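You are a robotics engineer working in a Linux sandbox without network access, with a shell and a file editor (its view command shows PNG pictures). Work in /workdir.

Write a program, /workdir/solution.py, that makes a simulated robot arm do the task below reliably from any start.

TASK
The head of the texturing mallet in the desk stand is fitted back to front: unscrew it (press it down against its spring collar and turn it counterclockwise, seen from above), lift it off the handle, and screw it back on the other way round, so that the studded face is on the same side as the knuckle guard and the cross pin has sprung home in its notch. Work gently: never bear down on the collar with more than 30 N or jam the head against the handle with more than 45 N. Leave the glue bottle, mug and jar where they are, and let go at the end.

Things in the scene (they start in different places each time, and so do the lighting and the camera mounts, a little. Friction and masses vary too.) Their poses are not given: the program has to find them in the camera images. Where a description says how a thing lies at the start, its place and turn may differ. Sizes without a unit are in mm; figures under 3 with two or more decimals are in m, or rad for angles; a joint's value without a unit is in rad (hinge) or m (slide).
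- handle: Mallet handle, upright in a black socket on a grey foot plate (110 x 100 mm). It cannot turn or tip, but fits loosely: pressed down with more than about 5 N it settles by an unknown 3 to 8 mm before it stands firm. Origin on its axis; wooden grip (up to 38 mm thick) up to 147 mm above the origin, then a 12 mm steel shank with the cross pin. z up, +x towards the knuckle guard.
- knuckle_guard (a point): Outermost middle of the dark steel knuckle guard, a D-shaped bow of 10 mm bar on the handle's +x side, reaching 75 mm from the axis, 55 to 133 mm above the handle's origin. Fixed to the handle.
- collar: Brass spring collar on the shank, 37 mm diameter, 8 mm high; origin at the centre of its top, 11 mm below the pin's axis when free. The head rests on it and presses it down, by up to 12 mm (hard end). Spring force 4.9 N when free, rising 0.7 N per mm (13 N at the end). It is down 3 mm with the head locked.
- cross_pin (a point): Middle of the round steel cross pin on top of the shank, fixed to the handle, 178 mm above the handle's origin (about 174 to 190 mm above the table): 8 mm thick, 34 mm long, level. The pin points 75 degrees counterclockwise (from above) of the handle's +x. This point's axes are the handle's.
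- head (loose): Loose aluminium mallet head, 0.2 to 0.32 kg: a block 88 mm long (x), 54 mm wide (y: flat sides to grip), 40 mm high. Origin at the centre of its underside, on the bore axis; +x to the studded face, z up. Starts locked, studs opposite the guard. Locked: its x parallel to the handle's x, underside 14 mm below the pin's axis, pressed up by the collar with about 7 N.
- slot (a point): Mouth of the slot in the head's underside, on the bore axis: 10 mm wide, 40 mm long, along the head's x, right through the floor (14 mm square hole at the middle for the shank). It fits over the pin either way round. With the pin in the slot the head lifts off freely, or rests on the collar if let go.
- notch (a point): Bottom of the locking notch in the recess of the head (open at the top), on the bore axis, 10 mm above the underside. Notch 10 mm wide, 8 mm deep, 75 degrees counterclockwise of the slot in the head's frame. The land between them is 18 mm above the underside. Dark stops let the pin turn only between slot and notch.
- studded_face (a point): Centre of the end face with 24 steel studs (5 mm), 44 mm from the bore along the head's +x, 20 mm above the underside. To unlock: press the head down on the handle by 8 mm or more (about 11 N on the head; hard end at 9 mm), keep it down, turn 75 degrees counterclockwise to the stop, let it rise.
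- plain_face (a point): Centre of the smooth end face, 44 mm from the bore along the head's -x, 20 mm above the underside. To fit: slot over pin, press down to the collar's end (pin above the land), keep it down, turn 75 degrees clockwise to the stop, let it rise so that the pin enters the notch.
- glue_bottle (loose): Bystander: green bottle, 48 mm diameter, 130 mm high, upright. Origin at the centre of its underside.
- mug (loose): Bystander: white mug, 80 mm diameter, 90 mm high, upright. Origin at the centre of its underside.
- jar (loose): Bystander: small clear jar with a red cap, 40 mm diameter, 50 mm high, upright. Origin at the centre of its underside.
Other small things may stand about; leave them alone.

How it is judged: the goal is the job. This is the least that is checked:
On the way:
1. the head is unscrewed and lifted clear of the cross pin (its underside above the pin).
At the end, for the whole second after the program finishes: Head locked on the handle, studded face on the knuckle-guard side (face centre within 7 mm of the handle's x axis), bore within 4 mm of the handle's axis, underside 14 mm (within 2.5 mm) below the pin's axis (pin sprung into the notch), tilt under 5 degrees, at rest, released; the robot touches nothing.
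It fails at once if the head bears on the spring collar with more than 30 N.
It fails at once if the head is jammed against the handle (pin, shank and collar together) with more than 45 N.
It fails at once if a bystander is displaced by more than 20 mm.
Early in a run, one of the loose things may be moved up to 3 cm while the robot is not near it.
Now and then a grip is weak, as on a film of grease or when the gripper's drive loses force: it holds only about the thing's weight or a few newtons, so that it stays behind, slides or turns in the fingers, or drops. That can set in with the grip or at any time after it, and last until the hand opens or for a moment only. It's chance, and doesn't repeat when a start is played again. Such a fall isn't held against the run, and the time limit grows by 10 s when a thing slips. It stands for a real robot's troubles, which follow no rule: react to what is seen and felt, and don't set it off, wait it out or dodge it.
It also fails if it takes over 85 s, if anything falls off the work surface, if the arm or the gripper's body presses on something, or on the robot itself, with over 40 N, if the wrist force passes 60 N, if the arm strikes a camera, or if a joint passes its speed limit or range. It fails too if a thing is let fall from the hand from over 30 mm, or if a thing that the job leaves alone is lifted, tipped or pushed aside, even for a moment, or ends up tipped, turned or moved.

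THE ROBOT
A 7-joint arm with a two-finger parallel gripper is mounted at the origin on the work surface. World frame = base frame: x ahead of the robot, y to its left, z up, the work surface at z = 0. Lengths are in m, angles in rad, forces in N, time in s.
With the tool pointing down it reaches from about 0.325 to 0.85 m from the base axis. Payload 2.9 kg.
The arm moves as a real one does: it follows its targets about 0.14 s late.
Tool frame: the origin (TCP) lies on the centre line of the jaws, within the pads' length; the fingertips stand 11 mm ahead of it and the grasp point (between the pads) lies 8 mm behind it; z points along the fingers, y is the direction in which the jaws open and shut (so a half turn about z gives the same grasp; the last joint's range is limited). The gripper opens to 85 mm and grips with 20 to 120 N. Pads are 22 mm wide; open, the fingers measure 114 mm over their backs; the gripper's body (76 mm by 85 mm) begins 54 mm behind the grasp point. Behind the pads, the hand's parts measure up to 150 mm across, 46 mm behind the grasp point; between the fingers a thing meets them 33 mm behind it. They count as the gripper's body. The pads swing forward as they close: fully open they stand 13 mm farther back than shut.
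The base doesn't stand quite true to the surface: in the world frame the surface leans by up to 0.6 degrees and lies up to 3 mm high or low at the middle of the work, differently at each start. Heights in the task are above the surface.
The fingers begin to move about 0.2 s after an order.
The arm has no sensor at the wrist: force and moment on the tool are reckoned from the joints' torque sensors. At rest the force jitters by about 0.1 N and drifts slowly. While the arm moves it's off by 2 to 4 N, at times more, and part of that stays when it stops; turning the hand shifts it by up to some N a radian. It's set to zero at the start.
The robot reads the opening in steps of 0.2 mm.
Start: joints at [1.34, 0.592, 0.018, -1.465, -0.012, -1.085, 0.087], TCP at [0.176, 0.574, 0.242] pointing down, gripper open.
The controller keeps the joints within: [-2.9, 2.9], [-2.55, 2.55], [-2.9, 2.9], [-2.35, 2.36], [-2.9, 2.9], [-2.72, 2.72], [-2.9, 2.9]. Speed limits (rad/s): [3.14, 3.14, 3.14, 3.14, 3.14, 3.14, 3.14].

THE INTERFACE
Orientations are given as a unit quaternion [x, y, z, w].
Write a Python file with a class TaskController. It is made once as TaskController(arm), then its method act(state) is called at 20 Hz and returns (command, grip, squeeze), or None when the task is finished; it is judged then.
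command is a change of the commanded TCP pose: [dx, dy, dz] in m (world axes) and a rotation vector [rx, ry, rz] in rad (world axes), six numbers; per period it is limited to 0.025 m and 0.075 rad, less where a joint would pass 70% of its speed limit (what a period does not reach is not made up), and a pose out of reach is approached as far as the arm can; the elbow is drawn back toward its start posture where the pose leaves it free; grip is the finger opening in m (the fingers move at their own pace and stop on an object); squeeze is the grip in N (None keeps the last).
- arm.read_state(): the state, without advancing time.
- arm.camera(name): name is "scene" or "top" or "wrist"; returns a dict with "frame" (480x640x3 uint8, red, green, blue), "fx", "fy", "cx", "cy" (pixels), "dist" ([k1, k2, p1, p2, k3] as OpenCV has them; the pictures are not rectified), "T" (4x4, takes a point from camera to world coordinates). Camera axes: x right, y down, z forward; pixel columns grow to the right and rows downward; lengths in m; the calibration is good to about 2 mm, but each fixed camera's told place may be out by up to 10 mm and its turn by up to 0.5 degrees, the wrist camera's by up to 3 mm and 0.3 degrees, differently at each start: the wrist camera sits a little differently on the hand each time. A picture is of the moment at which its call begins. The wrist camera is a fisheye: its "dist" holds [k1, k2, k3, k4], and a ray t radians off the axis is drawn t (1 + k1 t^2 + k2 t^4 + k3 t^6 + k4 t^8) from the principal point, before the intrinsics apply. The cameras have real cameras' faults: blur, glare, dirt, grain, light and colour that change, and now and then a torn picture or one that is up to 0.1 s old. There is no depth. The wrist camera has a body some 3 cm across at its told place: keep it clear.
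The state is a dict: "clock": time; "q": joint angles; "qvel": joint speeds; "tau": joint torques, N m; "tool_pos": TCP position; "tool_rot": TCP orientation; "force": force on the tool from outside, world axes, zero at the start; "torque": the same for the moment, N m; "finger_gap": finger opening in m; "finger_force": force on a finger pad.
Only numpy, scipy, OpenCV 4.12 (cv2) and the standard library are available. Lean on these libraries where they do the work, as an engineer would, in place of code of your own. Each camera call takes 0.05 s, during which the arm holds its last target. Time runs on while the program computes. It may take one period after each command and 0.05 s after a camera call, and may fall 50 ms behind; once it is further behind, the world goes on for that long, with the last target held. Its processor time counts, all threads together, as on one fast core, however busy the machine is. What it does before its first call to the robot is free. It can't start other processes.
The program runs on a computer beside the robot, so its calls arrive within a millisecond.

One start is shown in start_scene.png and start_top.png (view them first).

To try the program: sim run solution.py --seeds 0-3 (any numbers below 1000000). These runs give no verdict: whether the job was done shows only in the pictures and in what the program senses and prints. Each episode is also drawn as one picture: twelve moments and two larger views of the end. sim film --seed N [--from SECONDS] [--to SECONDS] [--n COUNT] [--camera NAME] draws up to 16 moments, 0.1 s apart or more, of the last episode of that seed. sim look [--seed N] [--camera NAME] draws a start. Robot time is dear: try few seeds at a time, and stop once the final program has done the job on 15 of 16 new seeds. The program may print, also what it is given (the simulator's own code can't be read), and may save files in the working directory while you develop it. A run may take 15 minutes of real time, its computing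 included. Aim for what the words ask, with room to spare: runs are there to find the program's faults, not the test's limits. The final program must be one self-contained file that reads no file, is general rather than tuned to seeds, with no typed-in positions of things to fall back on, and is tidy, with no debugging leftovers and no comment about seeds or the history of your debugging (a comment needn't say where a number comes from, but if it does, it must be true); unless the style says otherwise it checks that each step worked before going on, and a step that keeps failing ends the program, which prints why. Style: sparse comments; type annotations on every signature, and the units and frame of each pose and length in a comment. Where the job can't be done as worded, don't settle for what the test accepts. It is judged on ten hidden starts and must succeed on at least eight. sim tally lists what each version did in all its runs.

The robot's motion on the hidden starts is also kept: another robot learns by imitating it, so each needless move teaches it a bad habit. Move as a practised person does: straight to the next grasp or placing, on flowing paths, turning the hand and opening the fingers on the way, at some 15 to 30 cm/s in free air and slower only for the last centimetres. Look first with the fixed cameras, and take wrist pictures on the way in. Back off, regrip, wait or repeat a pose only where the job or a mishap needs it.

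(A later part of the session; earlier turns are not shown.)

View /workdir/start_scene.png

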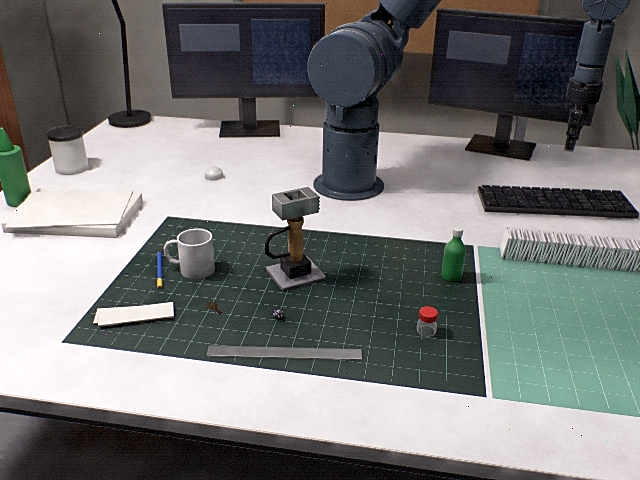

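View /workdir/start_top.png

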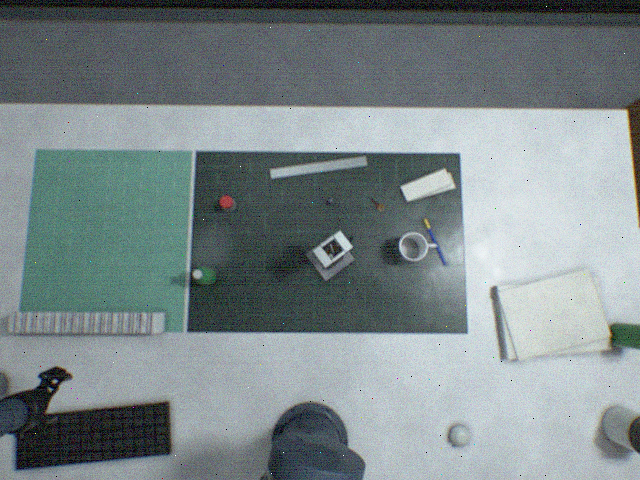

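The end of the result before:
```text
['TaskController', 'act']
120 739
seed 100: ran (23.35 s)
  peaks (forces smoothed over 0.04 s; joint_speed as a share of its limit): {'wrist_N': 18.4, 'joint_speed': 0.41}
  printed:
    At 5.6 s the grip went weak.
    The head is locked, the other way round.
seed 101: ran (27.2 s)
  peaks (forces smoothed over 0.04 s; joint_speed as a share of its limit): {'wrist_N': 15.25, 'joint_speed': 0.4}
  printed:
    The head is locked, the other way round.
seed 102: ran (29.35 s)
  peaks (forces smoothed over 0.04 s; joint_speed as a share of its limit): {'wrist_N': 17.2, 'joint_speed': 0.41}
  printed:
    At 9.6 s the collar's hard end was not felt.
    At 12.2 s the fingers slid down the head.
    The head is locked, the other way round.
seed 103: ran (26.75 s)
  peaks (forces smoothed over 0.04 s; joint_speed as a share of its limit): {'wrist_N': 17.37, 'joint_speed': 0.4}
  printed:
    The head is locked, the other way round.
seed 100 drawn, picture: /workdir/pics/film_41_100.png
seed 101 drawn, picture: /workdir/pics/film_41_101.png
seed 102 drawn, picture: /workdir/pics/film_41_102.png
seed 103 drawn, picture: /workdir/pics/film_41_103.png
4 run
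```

```bash
cd /workdir && sim film --seed 102 --from 4 --to 15 --n 16 --camera wrist
```

View /workdir/pics/film_41_102.png

```text
picture: /workdir/pics/part_0_102.png
```

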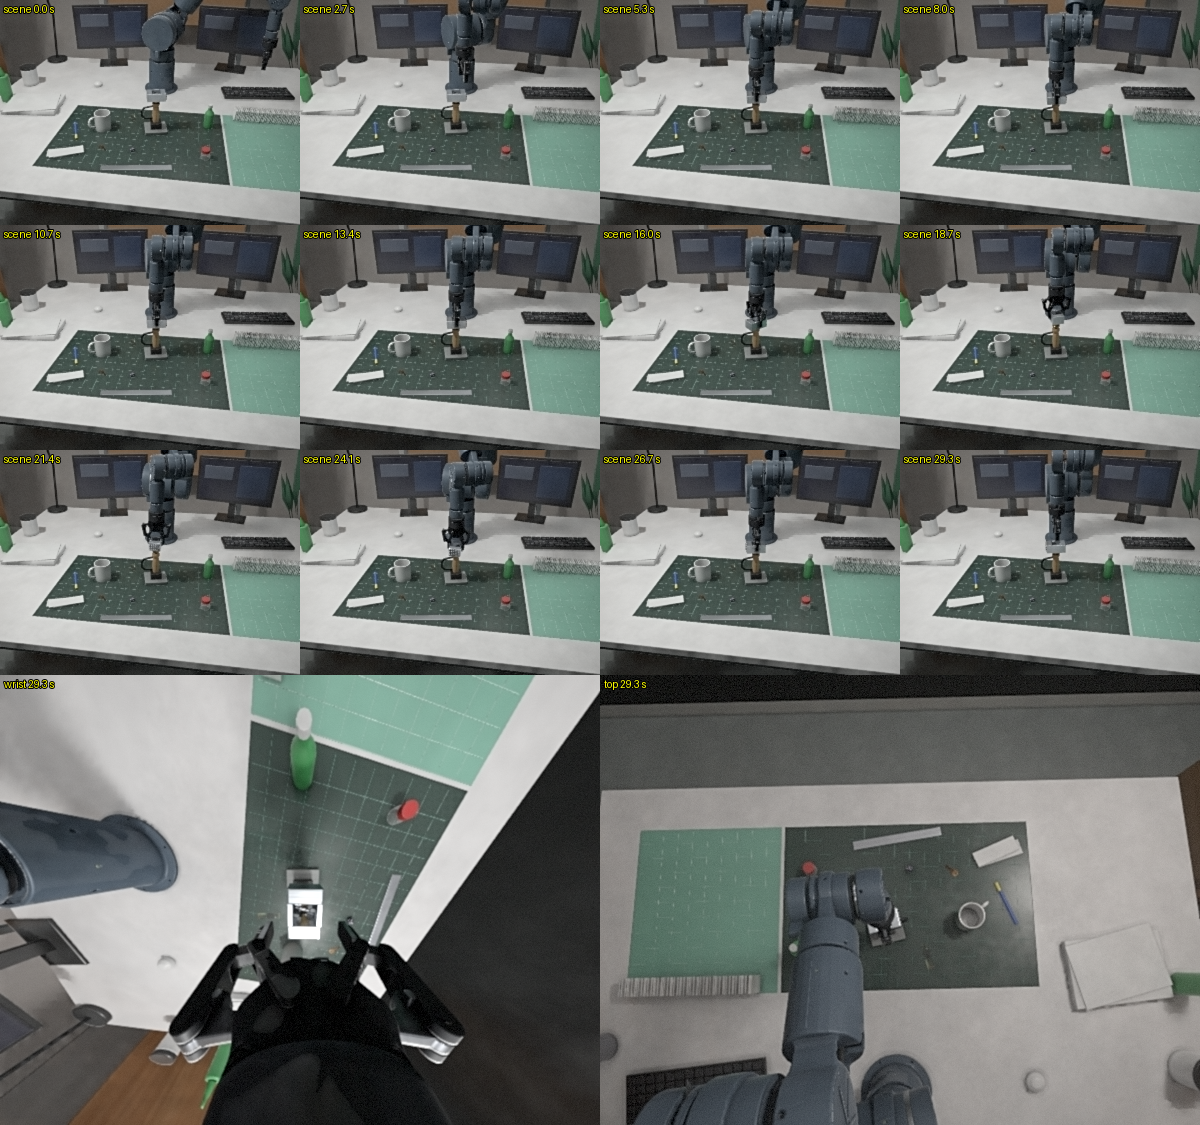

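View /workdir/pics/part_0_102.png

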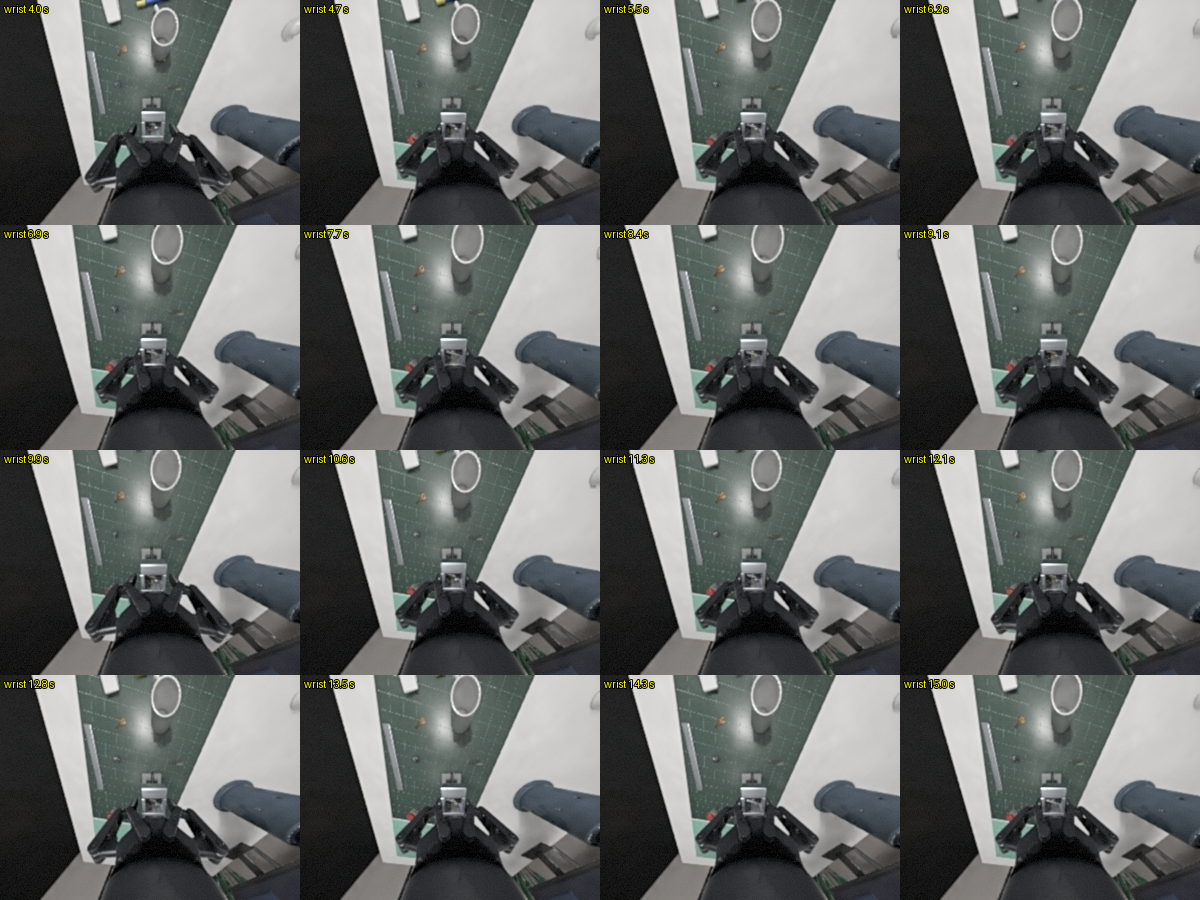

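```bash
cd /workdir && sim film --seed 102 --from 9.3 --to 15.3 --n 16 --camera wrist && python3 - <<'EOF'
import cv2, glob, os, numpy as np
f = max(glob.glob('pics/part_*_102.png'), key=os.path.getmtime)
im = cv2.imread(f)
rows = [np.hstack([cv2.resize(im[r*225+90:r*225+160, c*300+115:c*300+190], None, fx=5, fy=5, interpolation=cv2.INTER_CUBIC) for c in range(4)]) for r in range(4)]
cv2.imwrite('pics/z.png', np.vstack(rows))
EOF
```

View /workdir/pics/z.png

```text
picture: /workdir/pics/part_1_102.png
```

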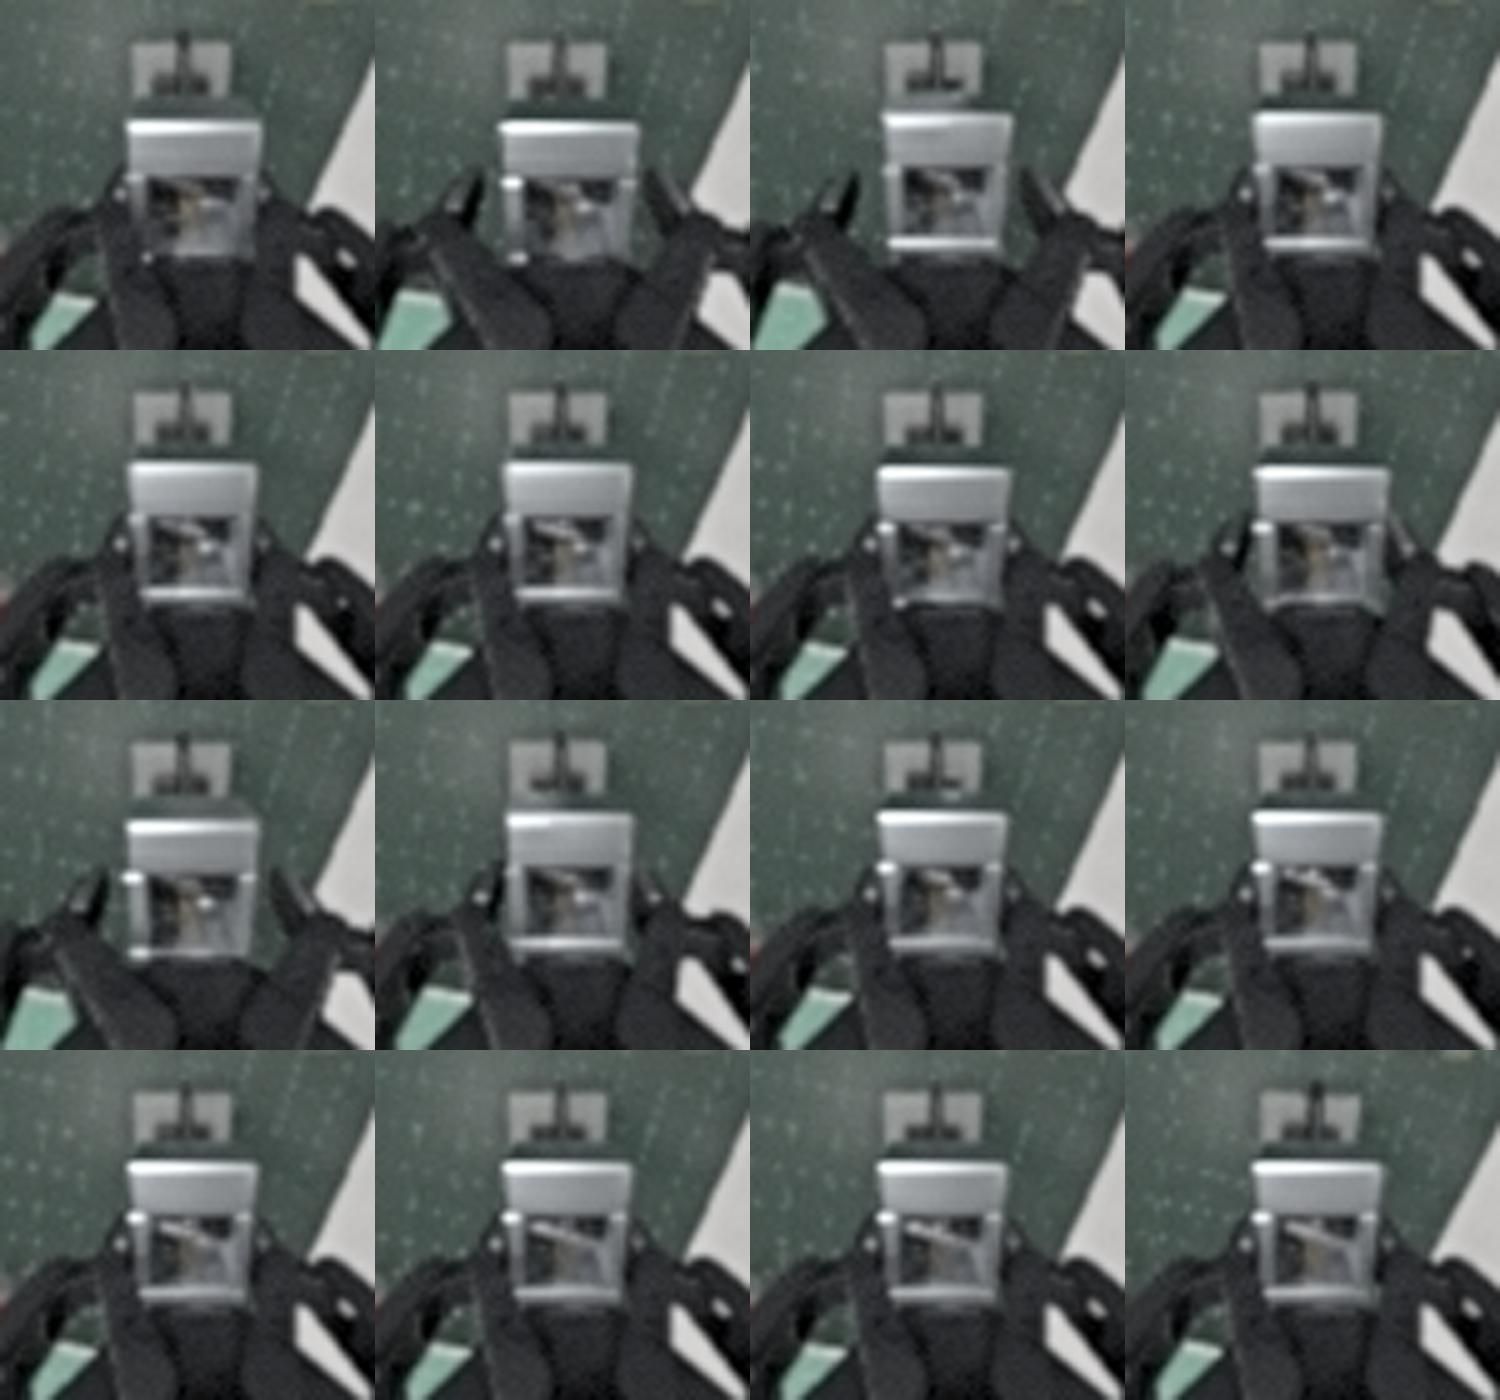

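```bash
cd /workdir && sim run solution.py --seeds 104-109 | grep -v "printed:" | sed 's/peaks (forces.*limit): //'
```

```text
seed 104: ran (21.45 s)
  {'wrist_N': 15.07, 'joint_speed': 0.41}
    The head is locked, the other way round.
seed 105: ran (21.3 s)
  {'wrist_N': 16.52, 'joint_speed': 0.41}
    The head is locked, the other way round.
seed 106: ran (26.95 s)
  {'wrist_N': 17.93, 'joint_speed': 0.4}
    The head is locked, the other way round.
seed 107: ran (27.85 s)
  {'wrist_N': 16.48, 'joint_speed': 0.4}
    The head is locked, the other way round.
seed 108: ran (21.3 s)
  {'wrist_N': 16.05, 'joint_speed': 0.41}
    The head is locked, the other way round.
seed 109: ran (20.85 s)
  {'wrist_N': 18.31, 'joint_speed': 0.41}
    The head is locked, the other way round.
seed 104 drawn, picture: /workdir/pics/film_47_104.png
seed 105 drawn, picture: /workdir/pics/film_47_105.png
seed 106 drawn, picture: /workdir/pics/film_47_106.png
seed 107 drawn, picture: /workdir/pics/film_47_107.png
seed 108 drawn, picture: /workdir/pics/film_47_108.png
seed 109 drawn, picture: /workdir/pics/film_47_109.png
6 run
```

```bash
cd /workdir && sim run solution.py --seeds 110-115 | grep -v "printed:" | sed 's/peaks (forces.*limit): //'; sim tally | tail -3
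python3 - <<'EOF'
import cv2, glob, numpy as np
tiles=[]
for s in range(100,116):
    im = cv2.imread(glob.glob(f'pics/film_*_{s}.png')[0])
    t = cv2.resize(im[675+165:675+285, 255:355], None, fx=4, fy=4, interpolation=cv2.INTER_CUBIC)
    cv2.putText(t, str(s), (5,22), 0, 0.8, (0,255,255), 2); tiles.append(t)
cv2.imwrite('pics/z.png', np.vstack([np.hstack(tiles[r*4:r*4+4]) for r in range(4)]))
EOF
```

View /workdir/pics/z.png

```text
seed 110: ran (21.1 s)
  {'wrist_N': 16.37, 'joint_speed': 0.41}
    The head is locked, the other way round.
seed 111: ran (32.8 s)
  {'wrist_N': 17.26, 'joint_speed': 0.4}
    At 10.1 s the collar's hard end was not felt.
    The head is locked, the other way round.
seed 112: ran (21.25 s)
  {'wrist_N': 17.38, 'joint_speed': 0.41}
    The head is locked, the other way round.
seed 113: ran (26.75 s)
  {'wrist_N': 18.28, 'joint_speed': 0.4}
    The head is locked, the other way round.
seed 114: ran (28.75 s)
  {'wrist_N': 16.72, 'joint_speed': 0.4}
    At 6.2 s the grip went weak.
    The head is locked, the other way round.
seed 115: ran (25.8 s)
  {'wrist_N': 18.88, 'joint_speed': 0.4}
    The head is locked, the other way round.
seed 110 drawn, picture: /workdir/pics/film_53_110.png
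seed 111 drawn, picture: /workdir/pics/film_53_111.png
seed 112 drawn, picture: /workdir/pics/film_53_112.png
seed 113 drawn, picture: /workdir/pics/film_53_113.png
seed 114 drawn, picture: /workdir/pics/film_53_114.png
seed 115 drawn, picture: /workdir/pics/film_53_115.png
6 run
version 13, dev.py: 1 runs, on seeds 33; peak wrist force 20 N, highest fall 12 mm, largest shift of a thing to be left alone 0 mm
version 14, dev.py: 1 runs, on seeds 34; peak wrist force 22 N, highest fall 3 mm, largest shift of a thing to be left alone 0 mm
version 15, solution.py as it stands: 16 runs, on seeds 100-115; peak wrist force 19 N, highest fall 0 mm, largest shift of a thing to be left alone 0 mm
```

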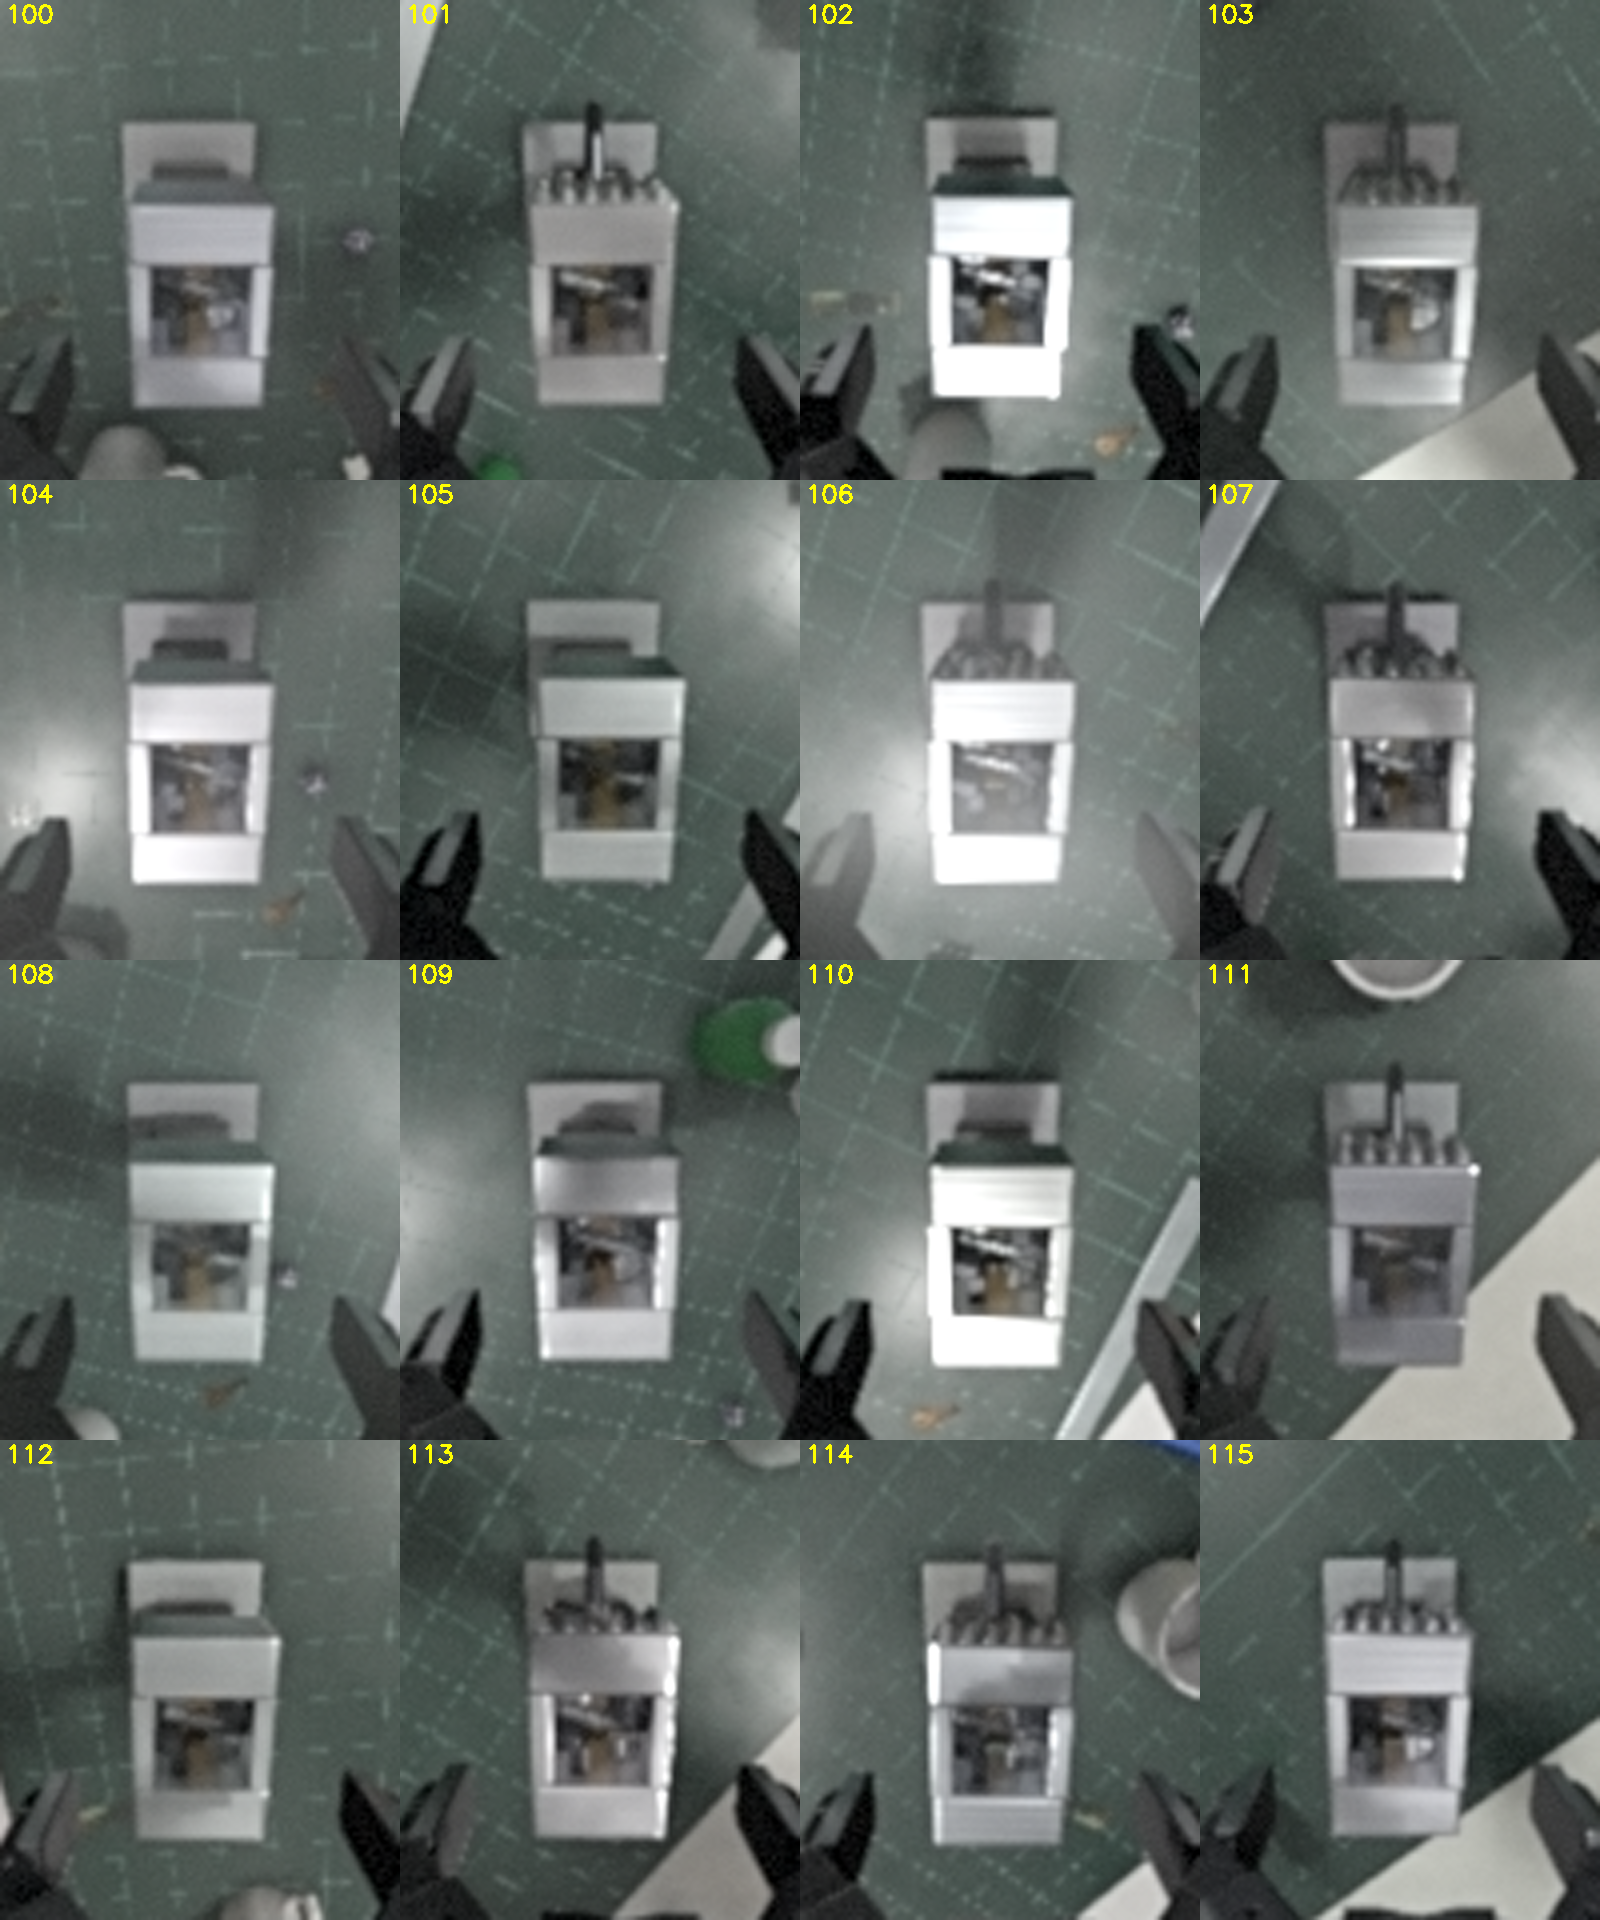

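```bash
cd /workdir && sim film --seed 111 --from 4.8 --to 10.4 --n 8 --camera wrist && python3 - <<'EOF'
import cv2, glob, os, numpy as np
im = cv2.imread(max(glob.glob('pics/part_*_111.png'), key=os.path.getmtime)); w = im.shape[1]//4; h = im.shape[0]//2
cv2.imwrite('pics/z.png', np.vstack([np.hstack([cv2.resize(im[r*h+int(.4*h):r*h+int(.72*h), c*w+int(.38*w):c*w+int(.64*w)], (375,350), interpolation=cv2.INTER_CUBIC) for c in range(4)]) for r in range(2)]))
EOF
sim tally | tail -7; grep -n "open(\|pickle\|seed" solution.py
```

View /workdir/pics/z.png

```text
picture: /workdir/pics/part_2_111.png
version 9, dev.py: 4 runs, on seeds 21-24; peak wrist force 18 N, highest fall 0 mm, largest shift of a thing to be left alone 0 mm
version 10, dev.py: 1 runs, on seeds 30; peak wrist force 19 N, highest fall 3 mm, largest shift of a thing to be left alone 0 mm
version 11, dev.py: 1 runs, on seeds 31; peak wrist force 15 N, highest fall 0 mm, largest shift of a thing to be left alone 0 mm
version 12, dev.py: 1 runs, on seeds 32; peak wrist force 19 N, highest fall 2 mm, largest shift of a thing to be left alone 0 mm
version 13, dev.py: 1 runs, on seeds 33; peak wrist force 20 N, highest fall 12 mm, largest shift of a thing to be left alone 0 mm
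version 14, dev.py: 1 runs, on seeds 34; peak wrist force 22 N, highest fall 3 mm, largest shift of a thing to be left alone 0 mm
version 15, solution.py as it stands: 16 runs, on seeds 100-115; peak wrist force 19 N, highest fall 0 mm, largest shift of a thing to be left alone 0 mm
```

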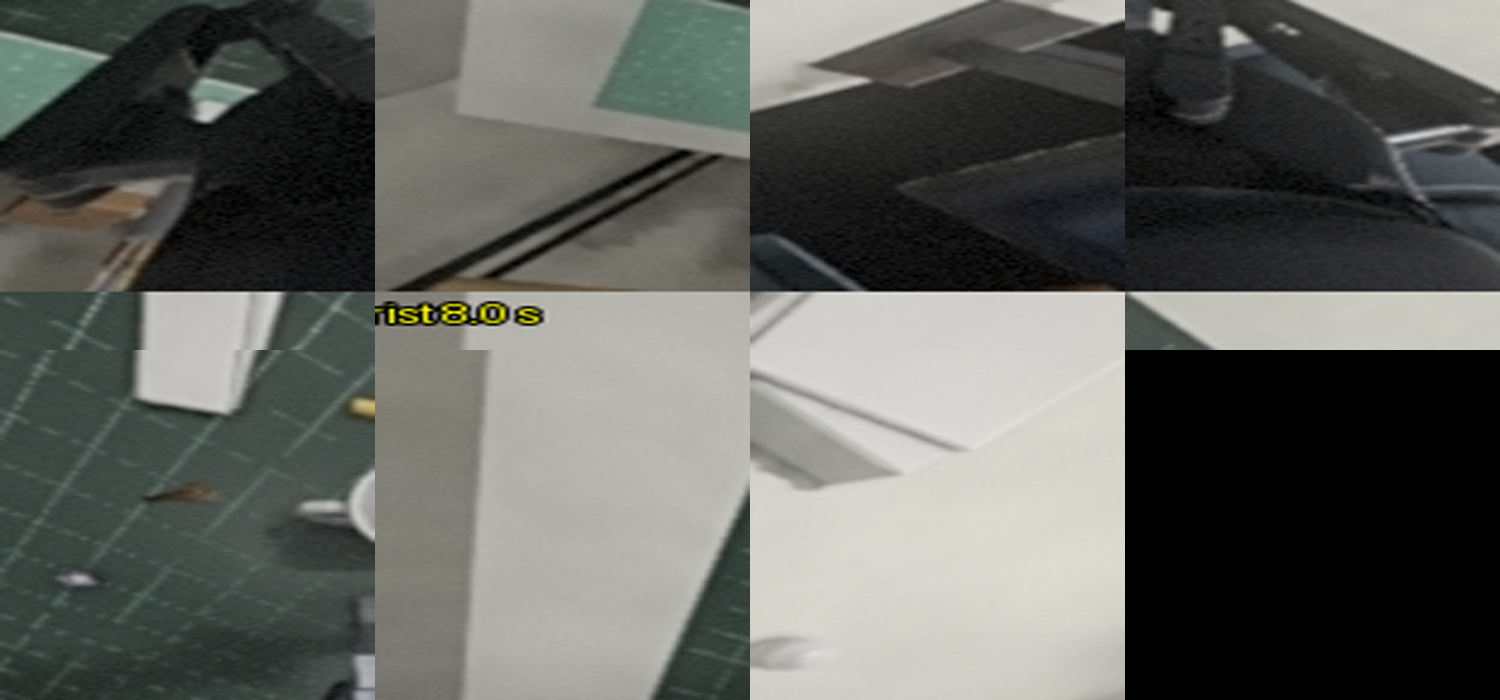

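View /workdir/pics/part_2_111.png

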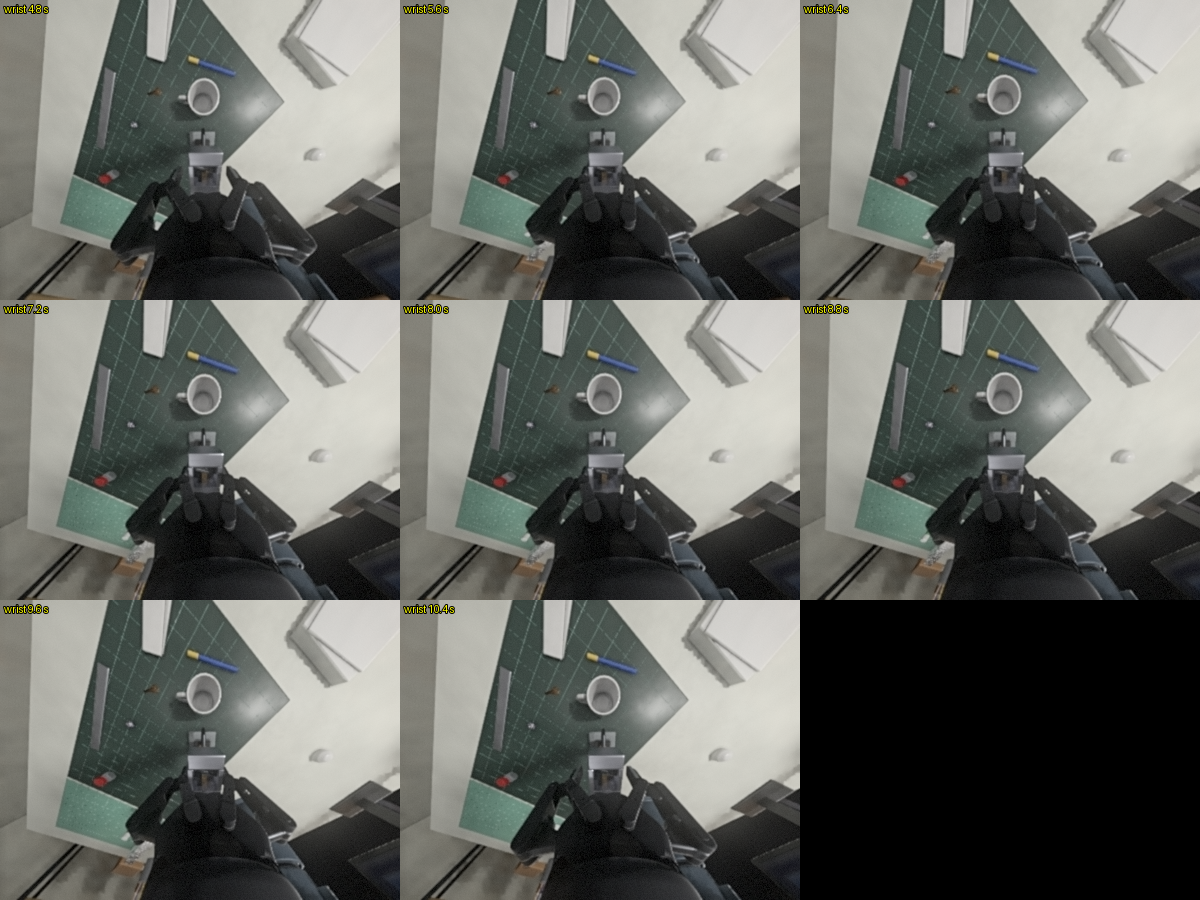

